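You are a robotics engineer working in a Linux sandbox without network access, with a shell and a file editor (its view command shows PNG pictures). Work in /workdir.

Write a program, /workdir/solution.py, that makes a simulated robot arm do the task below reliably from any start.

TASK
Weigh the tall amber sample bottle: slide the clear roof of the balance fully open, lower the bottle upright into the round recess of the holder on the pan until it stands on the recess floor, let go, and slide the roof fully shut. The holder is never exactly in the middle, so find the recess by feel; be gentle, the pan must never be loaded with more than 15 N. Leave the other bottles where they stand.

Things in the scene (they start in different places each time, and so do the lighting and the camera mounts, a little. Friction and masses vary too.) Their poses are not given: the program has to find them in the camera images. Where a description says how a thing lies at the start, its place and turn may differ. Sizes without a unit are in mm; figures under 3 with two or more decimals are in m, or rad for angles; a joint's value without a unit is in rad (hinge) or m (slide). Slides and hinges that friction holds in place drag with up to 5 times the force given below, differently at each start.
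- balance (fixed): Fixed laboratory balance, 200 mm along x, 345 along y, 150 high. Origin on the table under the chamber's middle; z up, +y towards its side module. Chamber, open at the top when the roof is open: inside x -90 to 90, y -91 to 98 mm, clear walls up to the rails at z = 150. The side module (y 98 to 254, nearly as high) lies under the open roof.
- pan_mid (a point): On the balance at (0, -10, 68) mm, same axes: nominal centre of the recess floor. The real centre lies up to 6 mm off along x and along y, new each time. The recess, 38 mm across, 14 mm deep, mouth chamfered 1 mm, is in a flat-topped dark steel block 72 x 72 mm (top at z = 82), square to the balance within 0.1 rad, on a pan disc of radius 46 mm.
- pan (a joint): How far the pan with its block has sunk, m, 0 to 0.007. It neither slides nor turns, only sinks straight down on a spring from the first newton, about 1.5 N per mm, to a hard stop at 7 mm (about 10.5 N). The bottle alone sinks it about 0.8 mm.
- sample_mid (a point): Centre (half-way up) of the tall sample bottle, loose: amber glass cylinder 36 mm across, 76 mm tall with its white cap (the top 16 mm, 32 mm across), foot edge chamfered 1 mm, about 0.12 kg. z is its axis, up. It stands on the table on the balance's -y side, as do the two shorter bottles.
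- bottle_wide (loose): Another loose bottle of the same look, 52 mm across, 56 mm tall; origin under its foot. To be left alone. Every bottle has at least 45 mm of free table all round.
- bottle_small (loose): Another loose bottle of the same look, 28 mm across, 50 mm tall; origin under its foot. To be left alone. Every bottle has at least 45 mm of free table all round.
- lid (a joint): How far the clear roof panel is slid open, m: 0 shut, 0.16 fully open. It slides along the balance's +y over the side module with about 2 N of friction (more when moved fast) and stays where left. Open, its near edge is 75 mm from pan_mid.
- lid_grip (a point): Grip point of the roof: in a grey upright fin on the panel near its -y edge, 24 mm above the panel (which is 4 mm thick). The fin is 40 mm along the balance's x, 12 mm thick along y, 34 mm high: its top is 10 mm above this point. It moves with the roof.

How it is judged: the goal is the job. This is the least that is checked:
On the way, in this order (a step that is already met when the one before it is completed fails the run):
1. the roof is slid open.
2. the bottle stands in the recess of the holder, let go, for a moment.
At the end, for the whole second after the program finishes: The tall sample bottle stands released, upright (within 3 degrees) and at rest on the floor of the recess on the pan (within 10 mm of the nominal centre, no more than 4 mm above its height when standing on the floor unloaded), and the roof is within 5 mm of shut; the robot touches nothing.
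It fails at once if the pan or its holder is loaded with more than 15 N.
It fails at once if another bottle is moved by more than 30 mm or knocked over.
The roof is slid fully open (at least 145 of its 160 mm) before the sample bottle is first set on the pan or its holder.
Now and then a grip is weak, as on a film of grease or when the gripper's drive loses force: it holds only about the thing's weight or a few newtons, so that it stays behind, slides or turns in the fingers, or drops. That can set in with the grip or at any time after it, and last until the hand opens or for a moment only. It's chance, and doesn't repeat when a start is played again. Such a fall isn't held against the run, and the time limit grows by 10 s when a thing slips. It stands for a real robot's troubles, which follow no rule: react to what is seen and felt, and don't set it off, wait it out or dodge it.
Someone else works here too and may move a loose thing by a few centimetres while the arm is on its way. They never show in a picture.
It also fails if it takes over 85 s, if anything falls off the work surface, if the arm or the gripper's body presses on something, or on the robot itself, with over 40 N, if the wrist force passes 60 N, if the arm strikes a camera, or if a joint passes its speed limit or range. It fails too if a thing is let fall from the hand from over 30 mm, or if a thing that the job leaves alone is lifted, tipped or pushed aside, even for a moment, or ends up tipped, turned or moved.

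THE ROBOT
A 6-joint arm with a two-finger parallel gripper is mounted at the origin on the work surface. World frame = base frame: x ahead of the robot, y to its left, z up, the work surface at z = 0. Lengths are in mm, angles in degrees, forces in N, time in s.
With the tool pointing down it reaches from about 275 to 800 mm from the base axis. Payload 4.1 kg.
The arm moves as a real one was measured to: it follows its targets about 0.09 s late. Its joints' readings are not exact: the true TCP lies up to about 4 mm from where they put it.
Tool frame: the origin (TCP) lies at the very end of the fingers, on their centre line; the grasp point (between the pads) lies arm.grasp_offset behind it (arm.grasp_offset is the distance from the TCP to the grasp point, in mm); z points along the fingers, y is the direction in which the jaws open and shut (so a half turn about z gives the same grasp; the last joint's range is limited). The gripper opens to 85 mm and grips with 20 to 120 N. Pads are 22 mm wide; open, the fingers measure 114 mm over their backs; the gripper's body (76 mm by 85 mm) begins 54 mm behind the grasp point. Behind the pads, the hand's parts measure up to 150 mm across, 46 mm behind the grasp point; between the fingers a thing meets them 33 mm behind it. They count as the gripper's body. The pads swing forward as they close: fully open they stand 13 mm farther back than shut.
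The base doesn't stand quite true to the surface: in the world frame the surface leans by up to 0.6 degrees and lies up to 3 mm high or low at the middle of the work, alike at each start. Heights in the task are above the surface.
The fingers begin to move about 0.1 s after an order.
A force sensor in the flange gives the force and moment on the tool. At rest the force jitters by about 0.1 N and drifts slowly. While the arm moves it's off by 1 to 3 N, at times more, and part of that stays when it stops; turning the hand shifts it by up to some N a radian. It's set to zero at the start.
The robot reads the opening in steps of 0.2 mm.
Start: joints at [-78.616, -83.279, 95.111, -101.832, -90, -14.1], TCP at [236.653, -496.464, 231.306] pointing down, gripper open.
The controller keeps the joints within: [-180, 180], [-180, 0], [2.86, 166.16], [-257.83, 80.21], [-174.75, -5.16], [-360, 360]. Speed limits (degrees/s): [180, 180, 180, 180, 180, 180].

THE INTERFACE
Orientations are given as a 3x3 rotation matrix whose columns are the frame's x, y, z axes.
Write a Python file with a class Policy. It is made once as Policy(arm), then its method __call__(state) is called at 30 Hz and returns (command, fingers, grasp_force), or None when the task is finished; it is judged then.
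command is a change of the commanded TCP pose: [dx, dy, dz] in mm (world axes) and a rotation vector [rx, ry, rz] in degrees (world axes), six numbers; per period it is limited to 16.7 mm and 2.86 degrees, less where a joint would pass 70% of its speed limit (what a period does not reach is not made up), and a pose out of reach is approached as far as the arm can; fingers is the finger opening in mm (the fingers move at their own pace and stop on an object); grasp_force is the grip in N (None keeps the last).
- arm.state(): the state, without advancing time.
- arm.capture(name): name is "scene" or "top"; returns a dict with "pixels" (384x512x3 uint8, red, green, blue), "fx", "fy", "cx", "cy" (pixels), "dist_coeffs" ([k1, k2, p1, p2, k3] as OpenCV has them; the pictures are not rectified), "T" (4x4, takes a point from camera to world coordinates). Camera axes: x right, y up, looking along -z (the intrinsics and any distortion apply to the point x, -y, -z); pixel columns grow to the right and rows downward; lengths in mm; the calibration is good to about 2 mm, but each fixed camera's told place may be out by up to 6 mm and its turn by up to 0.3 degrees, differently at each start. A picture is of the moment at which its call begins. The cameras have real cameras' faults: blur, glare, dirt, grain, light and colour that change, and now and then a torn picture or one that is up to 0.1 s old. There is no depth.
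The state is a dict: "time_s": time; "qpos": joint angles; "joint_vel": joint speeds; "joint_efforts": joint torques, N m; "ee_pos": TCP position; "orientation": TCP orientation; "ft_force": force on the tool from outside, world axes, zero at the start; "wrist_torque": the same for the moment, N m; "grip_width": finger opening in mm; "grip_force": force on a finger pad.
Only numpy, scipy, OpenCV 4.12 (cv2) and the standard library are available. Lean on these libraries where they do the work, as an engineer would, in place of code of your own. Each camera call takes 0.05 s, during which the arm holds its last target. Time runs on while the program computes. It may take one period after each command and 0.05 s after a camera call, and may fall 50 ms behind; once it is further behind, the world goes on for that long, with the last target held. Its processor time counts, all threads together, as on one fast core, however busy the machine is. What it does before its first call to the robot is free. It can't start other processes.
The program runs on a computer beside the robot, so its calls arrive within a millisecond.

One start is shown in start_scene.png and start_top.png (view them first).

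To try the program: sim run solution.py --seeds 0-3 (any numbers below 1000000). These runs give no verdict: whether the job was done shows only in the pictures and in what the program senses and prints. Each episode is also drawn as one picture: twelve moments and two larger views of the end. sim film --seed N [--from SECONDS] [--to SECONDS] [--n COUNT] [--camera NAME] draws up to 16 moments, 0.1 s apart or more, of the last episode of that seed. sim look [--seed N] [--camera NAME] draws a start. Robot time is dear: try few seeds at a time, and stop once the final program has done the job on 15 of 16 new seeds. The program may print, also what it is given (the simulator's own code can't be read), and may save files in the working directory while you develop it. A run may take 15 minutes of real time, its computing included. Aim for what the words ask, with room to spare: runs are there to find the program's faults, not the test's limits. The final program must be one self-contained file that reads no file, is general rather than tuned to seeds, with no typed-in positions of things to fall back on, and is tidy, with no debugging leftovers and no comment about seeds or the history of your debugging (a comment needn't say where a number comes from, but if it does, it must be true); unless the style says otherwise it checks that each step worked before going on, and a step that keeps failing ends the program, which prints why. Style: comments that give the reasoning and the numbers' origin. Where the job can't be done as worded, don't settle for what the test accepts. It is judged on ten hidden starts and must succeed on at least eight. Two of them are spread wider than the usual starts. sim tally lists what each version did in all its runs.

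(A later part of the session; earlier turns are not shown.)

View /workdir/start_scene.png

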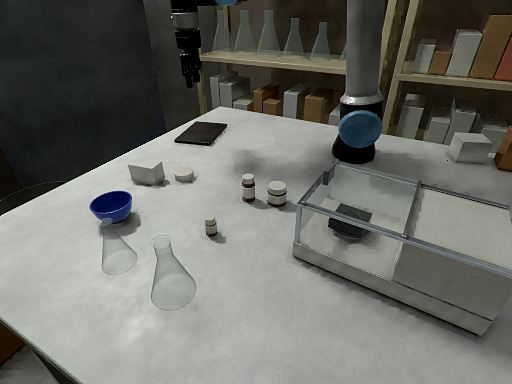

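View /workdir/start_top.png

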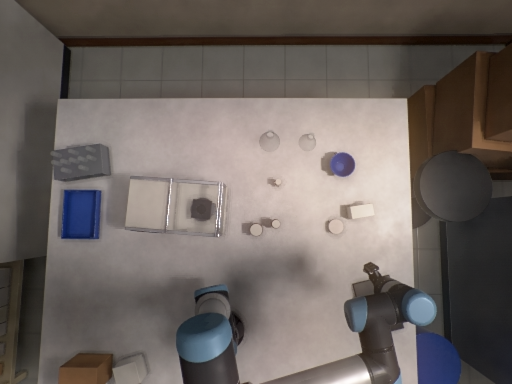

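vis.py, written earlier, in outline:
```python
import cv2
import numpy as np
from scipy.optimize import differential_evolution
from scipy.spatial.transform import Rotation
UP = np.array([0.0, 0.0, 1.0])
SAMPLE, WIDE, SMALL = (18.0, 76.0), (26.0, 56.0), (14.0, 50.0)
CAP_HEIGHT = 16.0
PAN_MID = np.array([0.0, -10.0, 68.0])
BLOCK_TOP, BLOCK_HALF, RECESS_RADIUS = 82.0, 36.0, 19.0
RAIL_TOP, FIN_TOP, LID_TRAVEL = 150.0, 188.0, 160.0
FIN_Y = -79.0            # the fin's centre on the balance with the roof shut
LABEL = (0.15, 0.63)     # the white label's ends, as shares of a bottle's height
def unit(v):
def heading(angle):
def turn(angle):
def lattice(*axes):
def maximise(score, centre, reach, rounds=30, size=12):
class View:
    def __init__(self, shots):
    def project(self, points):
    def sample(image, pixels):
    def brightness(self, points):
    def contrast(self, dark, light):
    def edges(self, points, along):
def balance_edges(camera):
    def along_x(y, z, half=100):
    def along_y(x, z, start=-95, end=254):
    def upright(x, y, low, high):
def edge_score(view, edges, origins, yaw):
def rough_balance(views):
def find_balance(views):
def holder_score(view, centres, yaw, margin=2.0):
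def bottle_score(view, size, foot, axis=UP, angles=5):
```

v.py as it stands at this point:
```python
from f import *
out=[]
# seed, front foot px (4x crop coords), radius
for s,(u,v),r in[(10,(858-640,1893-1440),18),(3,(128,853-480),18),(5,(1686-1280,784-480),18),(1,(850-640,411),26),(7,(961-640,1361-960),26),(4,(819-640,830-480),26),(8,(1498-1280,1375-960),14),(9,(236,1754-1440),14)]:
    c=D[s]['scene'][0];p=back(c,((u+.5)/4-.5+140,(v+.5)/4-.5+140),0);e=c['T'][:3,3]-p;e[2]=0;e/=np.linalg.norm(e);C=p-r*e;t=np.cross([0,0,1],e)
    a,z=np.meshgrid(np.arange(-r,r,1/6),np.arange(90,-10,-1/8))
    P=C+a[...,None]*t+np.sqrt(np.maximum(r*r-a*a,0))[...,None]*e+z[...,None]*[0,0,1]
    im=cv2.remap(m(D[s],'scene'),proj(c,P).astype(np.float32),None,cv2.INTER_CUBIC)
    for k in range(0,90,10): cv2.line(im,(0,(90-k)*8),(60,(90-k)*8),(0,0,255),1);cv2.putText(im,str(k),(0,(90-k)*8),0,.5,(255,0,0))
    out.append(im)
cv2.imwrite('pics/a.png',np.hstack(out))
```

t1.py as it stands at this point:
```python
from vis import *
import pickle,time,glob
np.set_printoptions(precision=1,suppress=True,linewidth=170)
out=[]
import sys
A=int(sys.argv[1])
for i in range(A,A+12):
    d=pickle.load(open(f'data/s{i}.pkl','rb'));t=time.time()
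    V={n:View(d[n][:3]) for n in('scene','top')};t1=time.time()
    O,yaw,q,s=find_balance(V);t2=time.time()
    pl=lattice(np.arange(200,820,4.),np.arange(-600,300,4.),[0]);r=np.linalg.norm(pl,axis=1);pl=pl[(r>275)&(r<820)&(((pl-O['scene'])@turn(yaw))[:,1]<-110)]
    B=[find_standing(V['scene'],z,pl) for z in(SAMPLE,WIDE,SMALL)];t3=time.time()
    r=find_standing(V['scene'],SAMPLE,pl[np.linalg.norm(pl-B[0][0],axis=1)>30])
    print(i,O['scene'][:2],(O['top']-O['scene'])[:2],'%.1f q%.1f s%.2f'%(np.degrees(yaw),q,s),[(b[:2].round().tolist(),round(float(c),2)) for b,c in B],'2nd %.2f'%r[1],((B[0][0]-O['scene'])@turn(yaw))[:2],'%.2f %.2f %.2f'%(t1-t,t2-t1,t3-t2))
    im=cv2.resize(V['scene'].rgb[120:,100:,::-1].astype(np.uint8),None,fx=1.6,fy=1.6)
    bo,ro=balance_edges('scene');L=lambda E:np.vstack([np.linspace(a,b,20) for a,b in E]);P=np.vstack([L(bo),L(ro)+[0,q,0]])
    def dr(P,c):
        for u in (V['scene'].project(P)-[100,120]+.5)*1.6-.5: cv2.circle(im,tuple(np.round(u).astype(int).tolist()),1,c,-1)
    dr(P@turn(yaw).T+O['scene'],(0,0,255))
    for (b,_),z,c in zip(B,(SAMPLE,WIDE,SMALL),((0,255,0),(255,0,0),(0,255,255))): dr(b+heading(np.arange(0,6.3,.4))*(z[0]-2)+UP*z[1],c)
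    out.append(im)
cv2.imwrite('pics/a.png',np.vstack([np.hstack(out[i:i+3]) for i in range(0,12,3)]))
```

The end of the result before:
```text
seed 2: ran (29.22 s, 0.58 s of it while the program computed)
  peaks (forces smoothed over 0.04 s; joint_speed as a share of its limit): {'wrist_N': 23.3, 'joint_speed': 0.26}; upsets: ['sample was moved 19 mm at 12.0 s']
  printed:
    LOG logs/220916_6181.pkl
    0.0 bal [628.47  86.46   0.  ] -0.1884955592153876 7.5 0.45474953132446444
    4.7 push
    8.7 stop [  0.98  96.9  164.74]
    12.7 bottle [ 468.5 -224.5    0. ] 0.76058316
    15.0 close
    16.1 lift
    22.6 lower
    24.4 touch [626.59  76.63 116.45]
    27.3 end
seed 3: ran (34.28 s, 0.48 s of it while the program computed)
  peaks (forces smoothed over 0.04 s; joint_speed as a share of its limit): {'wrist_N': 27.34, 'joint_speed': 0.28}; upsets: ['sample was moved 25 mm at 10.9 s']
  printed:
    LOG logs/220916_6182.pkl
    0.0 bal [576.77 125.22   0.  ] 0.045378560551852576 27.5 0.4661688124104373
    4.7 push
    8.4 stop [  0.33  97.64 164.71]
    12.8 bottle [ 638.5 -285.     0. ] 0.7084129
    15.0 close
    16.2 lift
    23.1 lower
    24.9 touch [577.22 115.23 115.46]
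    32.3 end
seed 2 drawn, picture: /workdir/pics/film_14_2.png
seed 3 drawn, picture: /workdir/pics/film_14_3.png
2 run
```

```bash
cd /workdir; cat > pl.py <<'E'
import pickle,sys,cv2,numpy as np
def load(f): return pickle.load(open(f,'rb'))
def plot(L,t0=0,t1=99,W=1900):
    S=L['st'][1:];t=np.array([s['time_s'] for s in S]);k=(t>=t0)&(t<=t1);t=t[k]
    g=lambda n:np.array([s[n] for s in S])[k]
    rows=[('F',g('ft_force')),('M',g('wrist_torque')),('pos-end',g('ee_pos')-g('ee_pos')[-1]),('w,gf',np.c_[g('grip_width'),g('grip_force')])];out=[]
    for n,Y in rows:
        H=420 if n=='F' else 200
        im=np.full((H,W,3),255,np.uint8);lo,hi=Y.min(),Y.max()+1e-6;fy=lambda y:(H-8-(y-lo)/(hi-lo)*(H-16));fx=lambda x:(x-t[0])/(t[-1]-t[0])*(W-50)+45
        st=10**np.floor(np.log10((hi-lo)/2));st*= .5 if (hi-lo)/st<5 else 2 if (hi-lo)/st>12 else 1
        for y in np.arange(np.ceil(lo/st)*st,hi,st): cv2.line(im,(40,int(fy(y))),(W,int(fy(y))),(225,)*3);cv2.putText(im,'%.3g'%round(y,4),(0,int(fy(y))+4),0,.4,(0,0,0))
        for x in np.arange(np.ceil(t[0]),t[-1]): cv2.line(im,(int(fx(x)),0),(int(fx(x)),H),(225,)*3);cv2.putText(im,'%d'%x,(int(fx(x)),H-2),0,.4,(0,0,0))
        for y,c in zip(Y.T,((0,0,255),(0,160,0),(255,0,0))): cv2.polylines(im,[np.c_[fx(t),fy(y)].astype(np.int32)],False,c,1,cv2.LINE_AA)
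        cv2.putText(im,n,(60,15),0,.6,(0,0,0));out.append(im)
    return np.vstack(out)
if __name__=='__main__':
    a=[float(x) for x in sys.argv[2:]]
    cv2.imwrite('pics/p.png',np.vstack([plot(load(f),*a) for f in sys.argv[1].split(',')]))
E
python3 pl.py logs/220916_6181.pkl,logs/220916_6182.pkl
cat > im.py <<'E'
from vis import *
from pl import load
import sys
def views(L,name='scene'):
    out=[];cur=[];last=None
    for n,st,c in L['img']:
        if n!=name: continue
        if st is not last and cur: out.append((last,View(cur)));cur=[]
        cur.append(c);last=st
    return out+[(last,View(cur))]
def crop(v,p,h=50,s=4):
    u=v.project(np.asarray(p,float)).astype(int)
    im=cv2.copyMakeBorder(v.rgb[...,::-1].astype(np.uint8),300,300,300,300,0)[u[1]+300-h:u[1]+300+h,u[0]+300-h:u[0]+300+h]
    im=cv2.resize(im,None,fx=s,fy=s,interpolation=cv2.INTER_CUBIC)
    def dr(P,c):
        for q in (v.project(np.asarray(P,float)).reshape(-1,2)-u+h+.5)*s-.5: cv2.circle(im,tuple(np.round(q).astype(int).tolist()),1,c,-1)
    return im,dr
def sheet(out,n,f='pics/a.png'):
    out=out+[out[0]*0]*(-len(out)%n);cv2.imwrite(f,np.vstack([np.hstack(out[i:i+n]) for i in range(0,len(out),n)]))
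if __name__=='__main__':
    out=[]
    for f in sys.argv[1].split(','):
        for st,v in views(load(f))[1:]:
            im,dr=crop(v,st['ee_pos']-UP*10,48);dr(st['ee_pos'],(0,0,255));cv2.putText(im,'%.1f'%st['time_s'],(5,20),0,.6,(0,255,255));out.append(im)
    sheet(out,5)
E
python3 im.py logs/220916_6181.pkl,logs/220916_6182.pkl
```

View /workdir/pics/p.png

View /workdir/pics/a.png

View /workdir/pics/film_14_2.png

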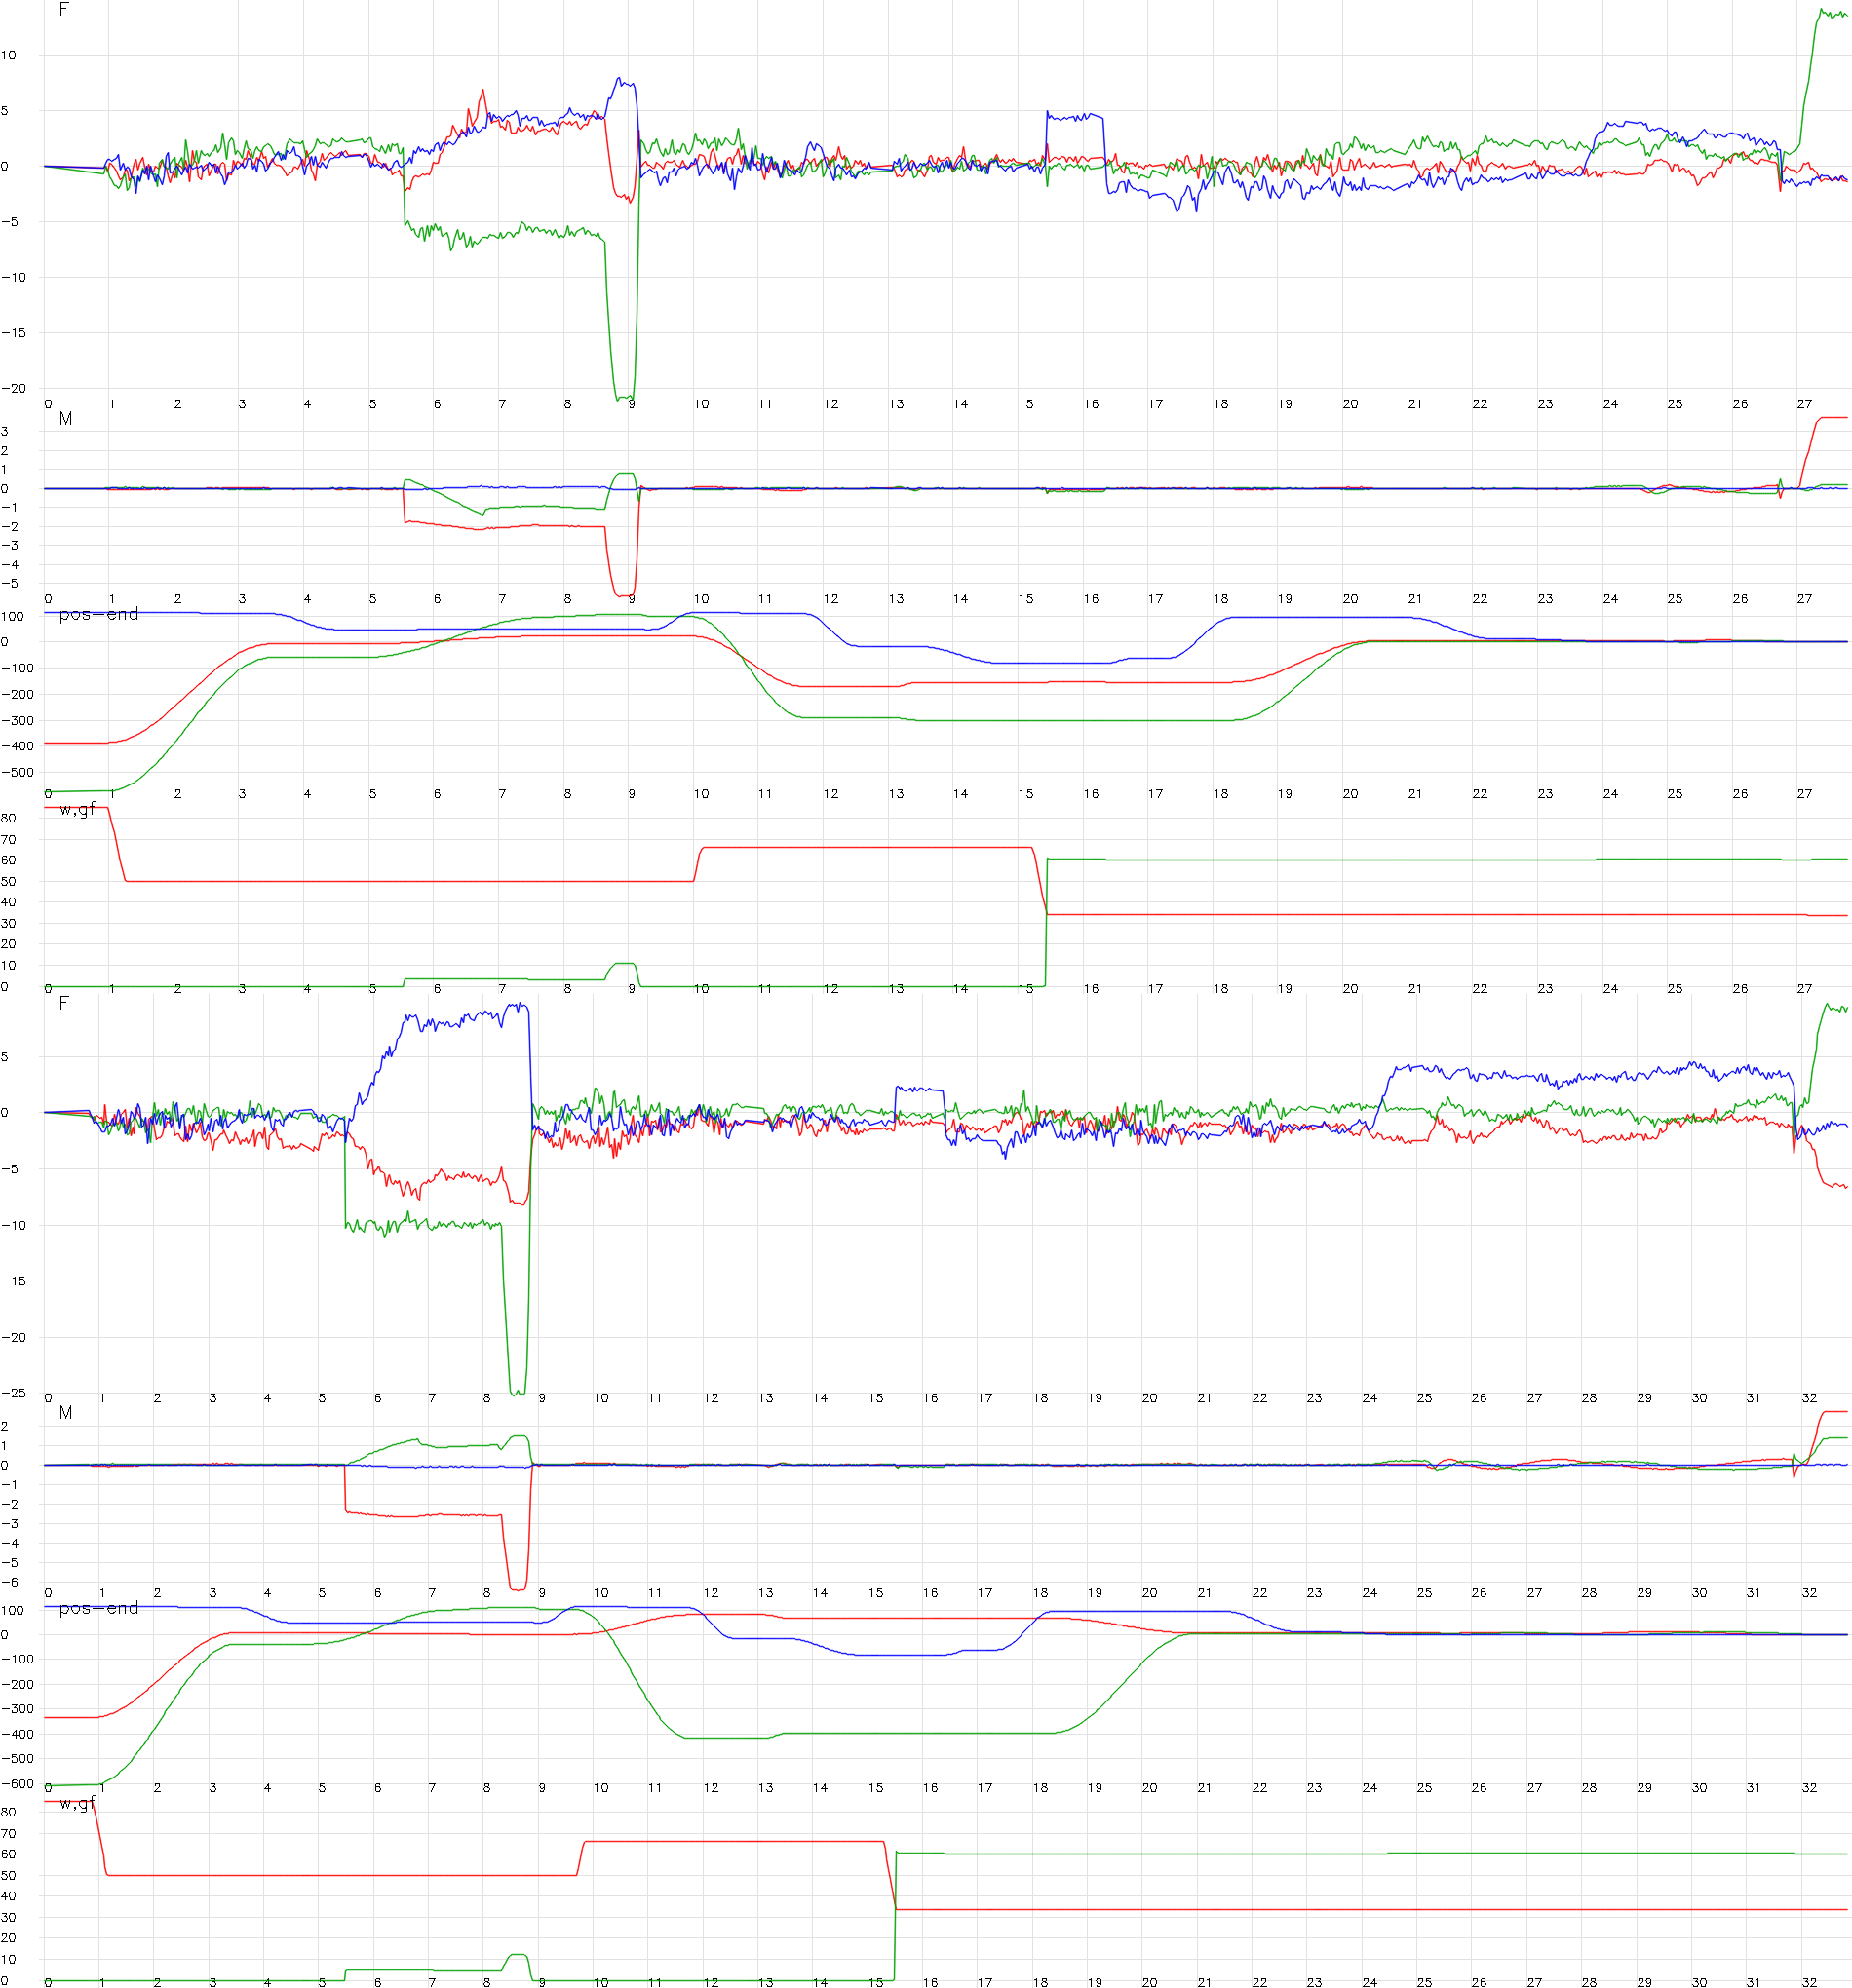

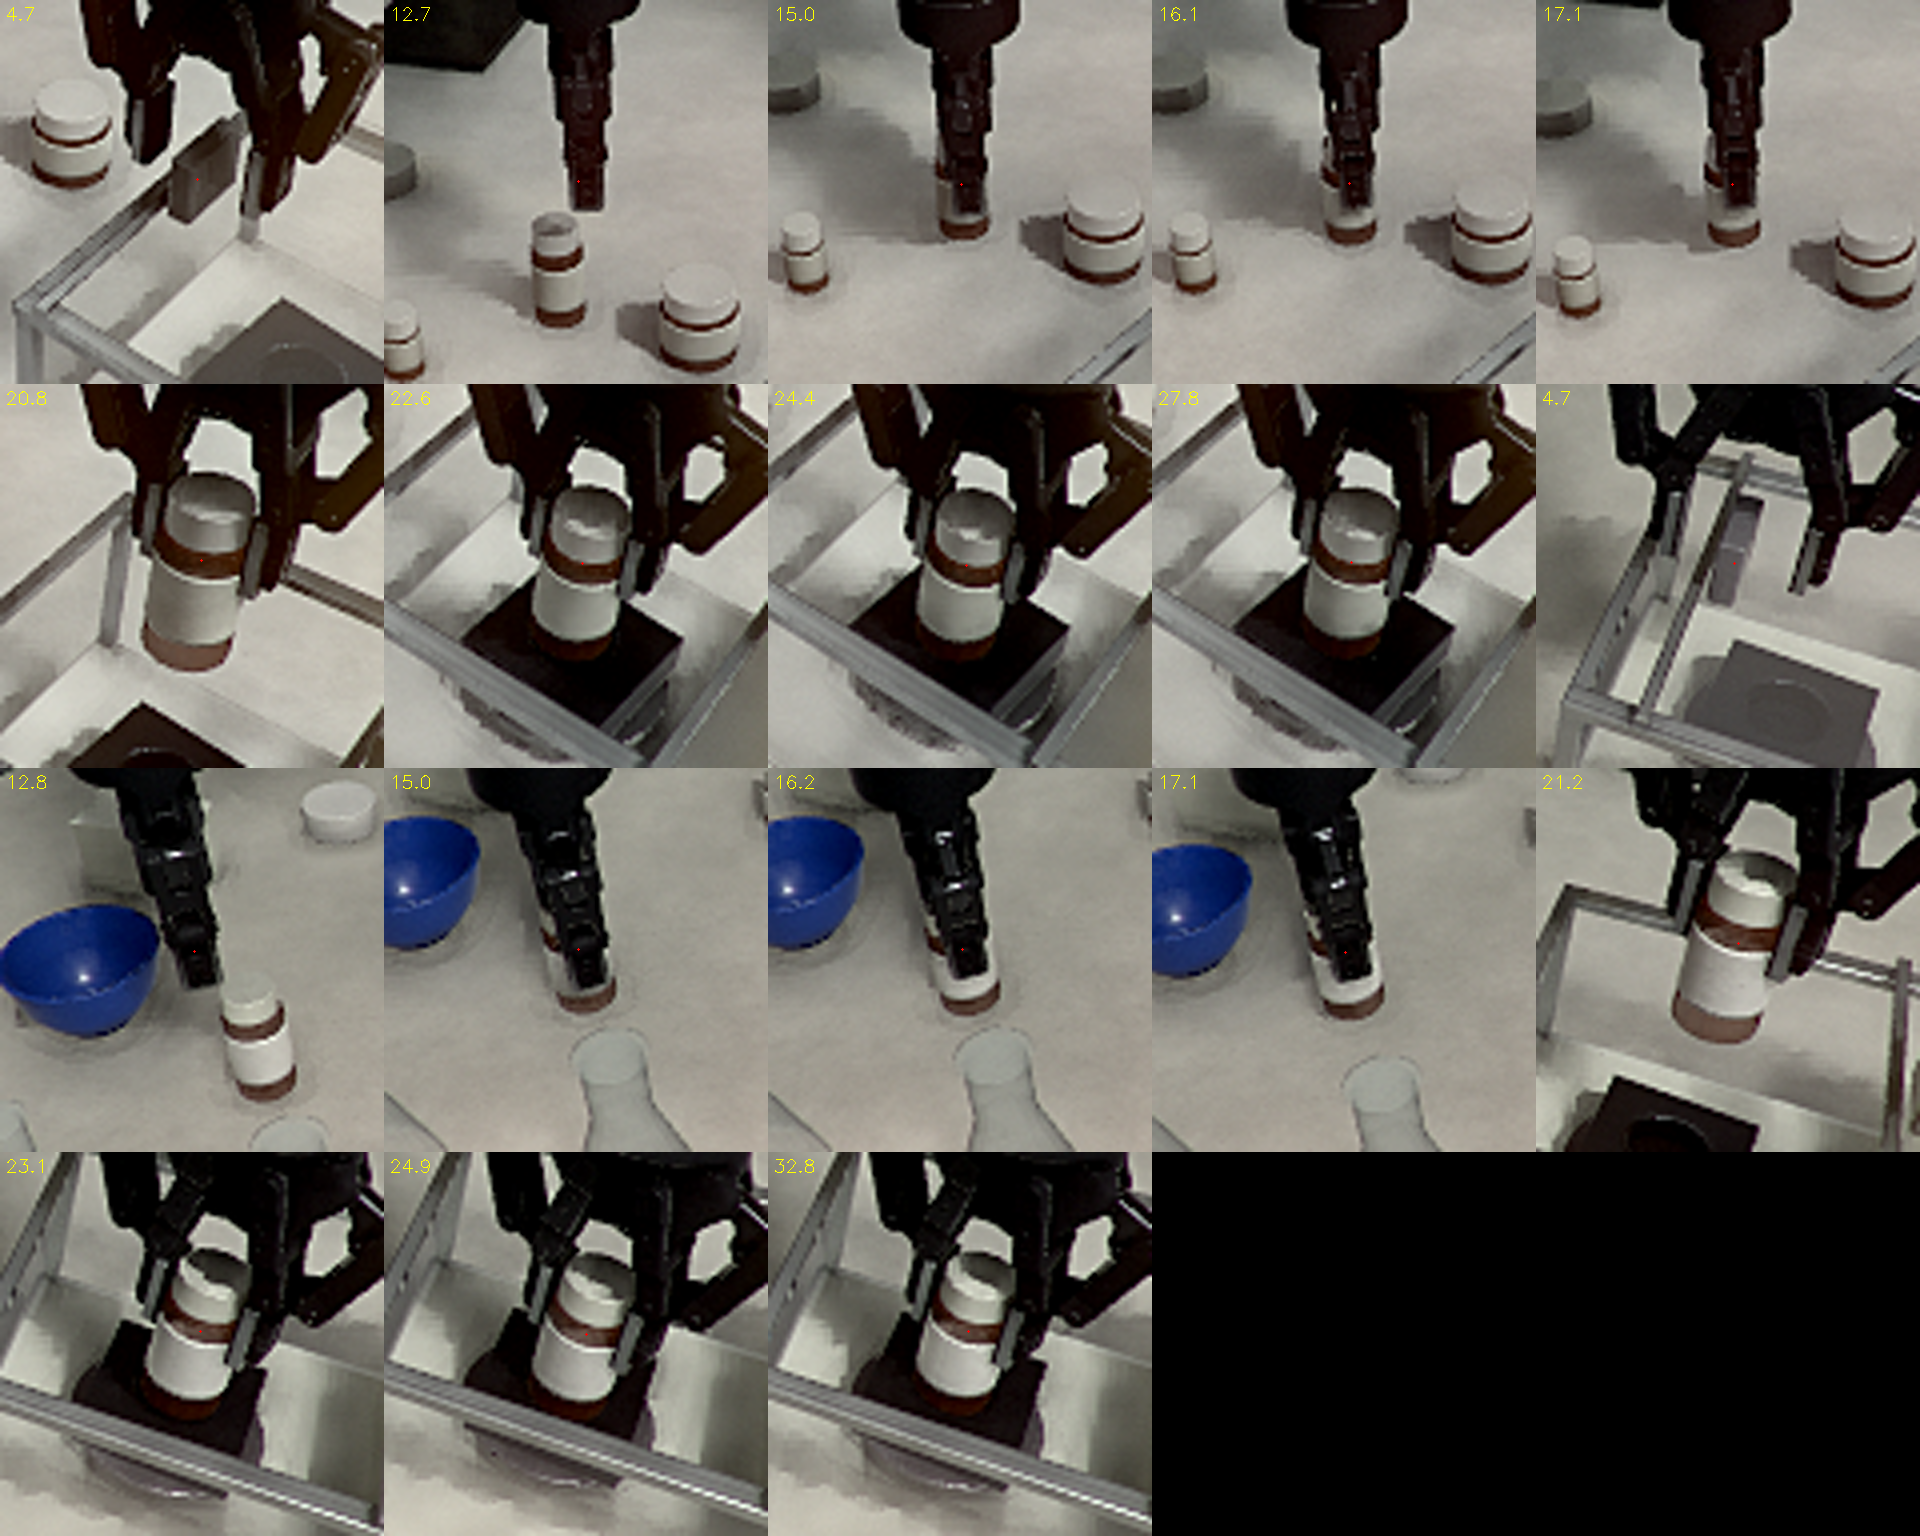

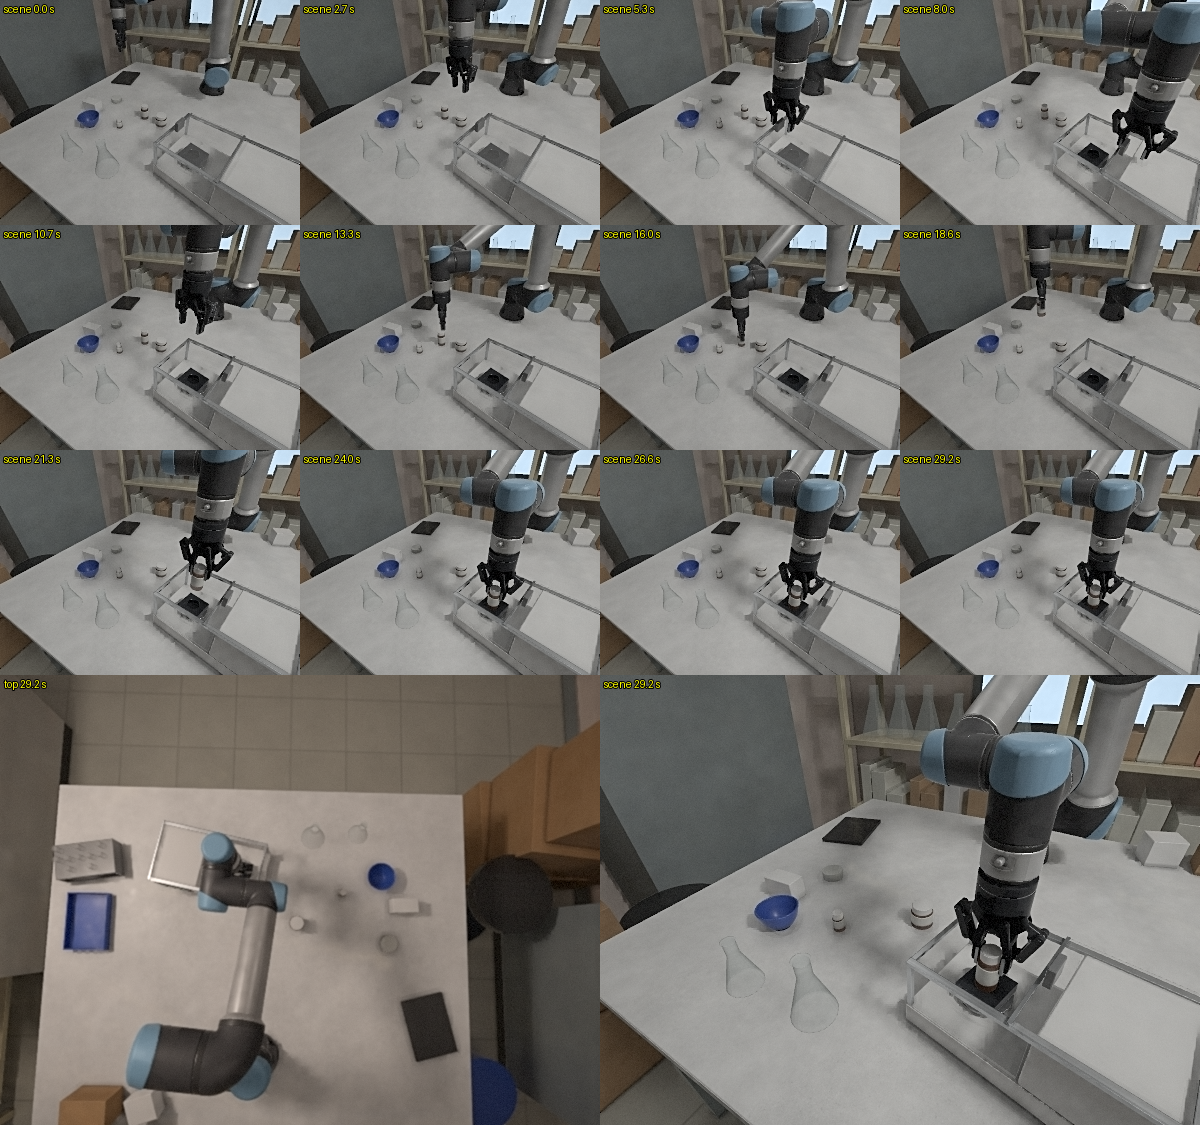

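```bash
cd /workdir; cat >> vis.py <<'E'


def find_recess(view, guess, yaw):
    """The centre of the recess's mouth, from the block's outline and the mouth's rim."""
    angles = np.linspace(0, 2 * np.pi, 24, endpoint=False)
    sides = np.repeat(np.arange(4) * np.pi / 2, 10)
    run = np.tile(np.linspace(-32, 32, 10), 4)[:, None]
    along = heading(np.r_[angles, sides] + np.pi / 2)
    points = np.vstack([(RECESS_RADIUS + 0.5) * heading(angles),
                        BLOCK_HALF * heading(sides) + run * along[len(angles):]])

    def score(p):
        centres, spin = np.c_[p[:, :2], np.full(len(p), BLOCK_TOP)], turn(-p[:, 2])
        return (view.edges(points @ spin + centres[:, None], along @ spin).mean(1)
                + 0.5 * holder_score(view, centres, p[:, 2]))

    # The block lies up to 6 mm and 0.1 rad off; the rest is for the balance fit's error.
    steps = np.arange(-14, 14.1, 1.0)
    p, quality = best_of(score, [*guess[:2], yaw], steps, steps, np.arange(-0.12, 0.13, 0.03))
    steps = np.arange(-1.5, 1.6, 0.25)
    p, quality = best_of(score, p, steps, steps, np.arange(-0.03, 0.031, 0.01))
    return np.r_[p[:2], BLOCK_TOP], quality, p[2]


def best_of(score, centre, *steps):
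    """The best point of a lattice round centre, and its score."""
    trials = centre + lattice(*steps)
    scores = score(trials)
    return trials[scores.argmax()], scores.max()


def finger_shift(view, tcp, jaw, width):
    """How far from its true place this camera sees the hand: from the nearer, black fingertip."""
    jaw = jaw * np.sign(jaw @ (view.eye - tcp))
    across = np.cross(UP, jaw)
    sideways = unit(np.cross(UP, view.eye - tcp))
    # The pads stand 13 mm back at 85 mm of opening, and about half that at 65.
    tip = tcp + jaw * (width / 2 + 4) + UP * 13 * (width / 85) ** 2.7
    half = 11 * abs(across @ sideways) + 4 * abs(jaw @ sideways)  # 22 mm wide, about 8 thick
    dark, light = [], []
    for height in (4, 8, 12, 16):
        for side in (-1, 1):
            dark.append(side * (half - 2.5) * sideways + height * UP)
            light.append(side * (half + 3) * sideways + height * UP)
    for x in (-7, -3.5, 0, 3.5, 7):
        dark.append(4 * jaw + x * across + 3 * UP)
        light.append(4 * jaw + x * across - 3 * UP)
    steps = np.arange(-16, 16.1, 0.5)
    place, quality = best_of(lambda p: view.contrast(p[:, None] + dark, p[:, None] + light).mean(1),
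                             tip, steps, steps, [0])
    return place - tip, quality


def find_held(view, foot, jaw, reach):
    """Foot (at the given one's height), tilt about the jaws' axis and score of a held bottle."""
    def axis(tilt):
        return np.multiply.outer(np.cos(tilt), UP) + np.multiply.outer(np.sin(tilt),
                                                                      np.cross(jaw, UP))

    def score(p, angles):
        return bottle_score(view, SAMPLE, p[:, :3], axis(p[:, 3]), angles)

    steps = np.arange(-reach, reach + 1, 2.5)
    p, _ = best_of(lambda p: score(p, 3), np.r_[foot, 0], steps, steps, [0],
                   np.radians(np.arange(-30, 31, 6)))
    steps = np.arange(-4, 4.1, 0.5)
    p, quality = best_of(lambda p: score(p, 7), p, steps, steps, [0], np.radians(np.arange(-6, 7)))
    return p[:3], p[3], quality
E
cat > t2.py <<'E'
from im import *
np.set_printoptions(precision=1,suppress=True,linewidth=170)
out=[];C=heading(np.arange(0,6.28,.3))
for f in('logs/220916_6181.pkl','logs/220916_6182.pkl'):
    L=load(f);V=views(L);_,O,yaw,q,s=L['notes'][0][1]
    st,v=V[2];c,s,y=find_recess(v,O+turn(yaw)@PAN_MID,yaw);print('recess',c,s,(c-O)@turn(yaw),'true tcp',L['st'][-1]['ee_pos'])
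    im,dr=crop(v,c,40,5);dr(c+19*C,(0,0,255));dr(c+np.array([[36,36,0],[36,-36,0],[-36,36,0],[-36,-36,0]])@turn(y).T,(0,0,255));out.append(im)
    for k in(1,2,3): st,v=V[k];print('finger',finger_shift(v,st['ee_pos'],st['orientation'][:,1],st['grip_width']))
    for st,v in V[5:]:
        g=st['ee_pos']-UP*(34 if st['time_s']<18 else 37);p,t,s=find_held(v,g,st['orientation'][:,1],25);p0,s0=find_standing(v,SAMPLE,g+lattice(np.arange(-20,20,2),np.arange(-20,20,2),[0]))
        print(round(st['time_s'],1),p-g,round(np.degrees(t)),round(s,2),'| upright',p0-g,round(s0,2),'to recess',p0-c)
        im,dr=crop(v,g+30*UP,40,5);[dr(p0+18*C+z*UP,(0,255,0)) for z in(0,48)];out.append(im)
sheet(out,6)
out=[]
for i in range(12):
    d=load(f'data/s{i}.pkl');V={n:View(d[n][:3]) for n in('scene','top')};O,yaw,q,s=find_balance(V);O=O['scene'];v=V['scene']
    c,s,y=find_recess(v,O+turn(yaw)@PAN_MID,yaw);print(i,round(s,2),(c-O)@turn(yaw)-PAN_MID,round(y-yaw,2))
    im,dr=crop(v,c,40,5);dr(c+19*C,(0,0,255));dr(c+np.array([[36,36,0],[36,-36,0],[-36,36,0],[-36,-36,0]])@turn(y).T,(0,0,255));out.append(im)
sheet(out,4,'pics/b.png')
E
python3 t2.py
```

View /workdir/pics/b.png

```text
recess [628.1  79.1  82. ] 1.0885226 [ 1.  -7.3 82. ] true tcp [622.4  75.5 116.2]
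finger (array([0., 3., 0.]), np.float32(0.78084016))
finger (array([0. , 6.5, 0. ]), np.float32(0.8154646))
finger (array([-3.,  5.,  0.]), np.float32(0.73812515))
17.1 [5.5 4.5 0. ] -3 0.58 | upright [6.  3.5 0. ] 0.56 to recess [-153.7 -300.1  -62.1]
20.8 [4. 0. 0.] -2 0.72 | upright [5.5 0.  0. ] 0.71 to recess [ 3.9 -2.5 90.8]
22.6 [20.  -0.5  0. ] 13 0.49 | upright [ 5. -1.  0.] 0.47 to recess [ 3.4 -3.5  8.9]
24.4 [26.  -1.5  0. ] 20 0.52 | upright [ 5.5 -0.5  0. ] 0.51 to recess [ 4.1 -3.  -2.3]
27.8 [4. 0. 0.] -1 0.54 | upright [5. 0. 0.] 0.54 to recess [-0.7 -3.6 -2.8]
recess [572.5 112.7  82. ] 0.9507524 [ -4.9 -12.3  82. ] true tcp [570.8 111.1 115.1]
finger (array([5. , 1.5, 0. ]), np.float32(0.6921102))
finger (array([-1.5, -0.5,  0. ]), np.float32(0.7909572))
finger (array([-1.5, -0.5,  0. ]), np.float32(0.7778362))
17.1 [2. 1. 0.] 0 0.62 | upright [2. 1. 0.] 0.62 to recess [  68.  -396.7  -62.1]
21.2 [ 0.  -1.5  0. ] -2 0.68 | upright [ 1. -2.  0.] 0.67 to recess [ 5.7  0.5 90.9]
23.1 [19. -6.  0.] 17 0.58 | upright [ 3.  -2.5  0. ] 0.51 to recess [ 7.7 -0.   8.9]
24.9 [ 4.5 -3.   0. ] 3 0.67 | upright [ 2.5 -2.5  0. ] 0.63 to recess [ 7.4 -0.  -3.2]
32.8 [18.  -5.5  0. ] 15 0.48 | upright [ 1.5 -2.   0. ] 0.56 to recess [-0.1 -3.7 -3.9]
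0 0.84 [ 4.3  4.6 14. ] 0.04
1 0.67 [-1.3 -1.2 14. ] -0.02
2 0.86 [ 1.2  3.  14. ] -0.09
3 0.7 [-5.1 -2.3 14. ] -0.07
4 0.59 [-0.  -3.6 14. ] -0.04
5 0.8 [-3.  -0.5 14. ] -0.09
6 0.72 [ 7.5  0.1 14. ] -0.03
7 0.91 [-2.7  3.7 14. ] 0.05
8 0.68 [ 5.  -0.7 14. ] -0.02
9 0.64 [ 3.3  6.6 14. ] 0.07
10 0.79 [ 0.2 -3.  14. ] 0.05
11 0.83 [-1.5  4.  14. ] -0.05
```

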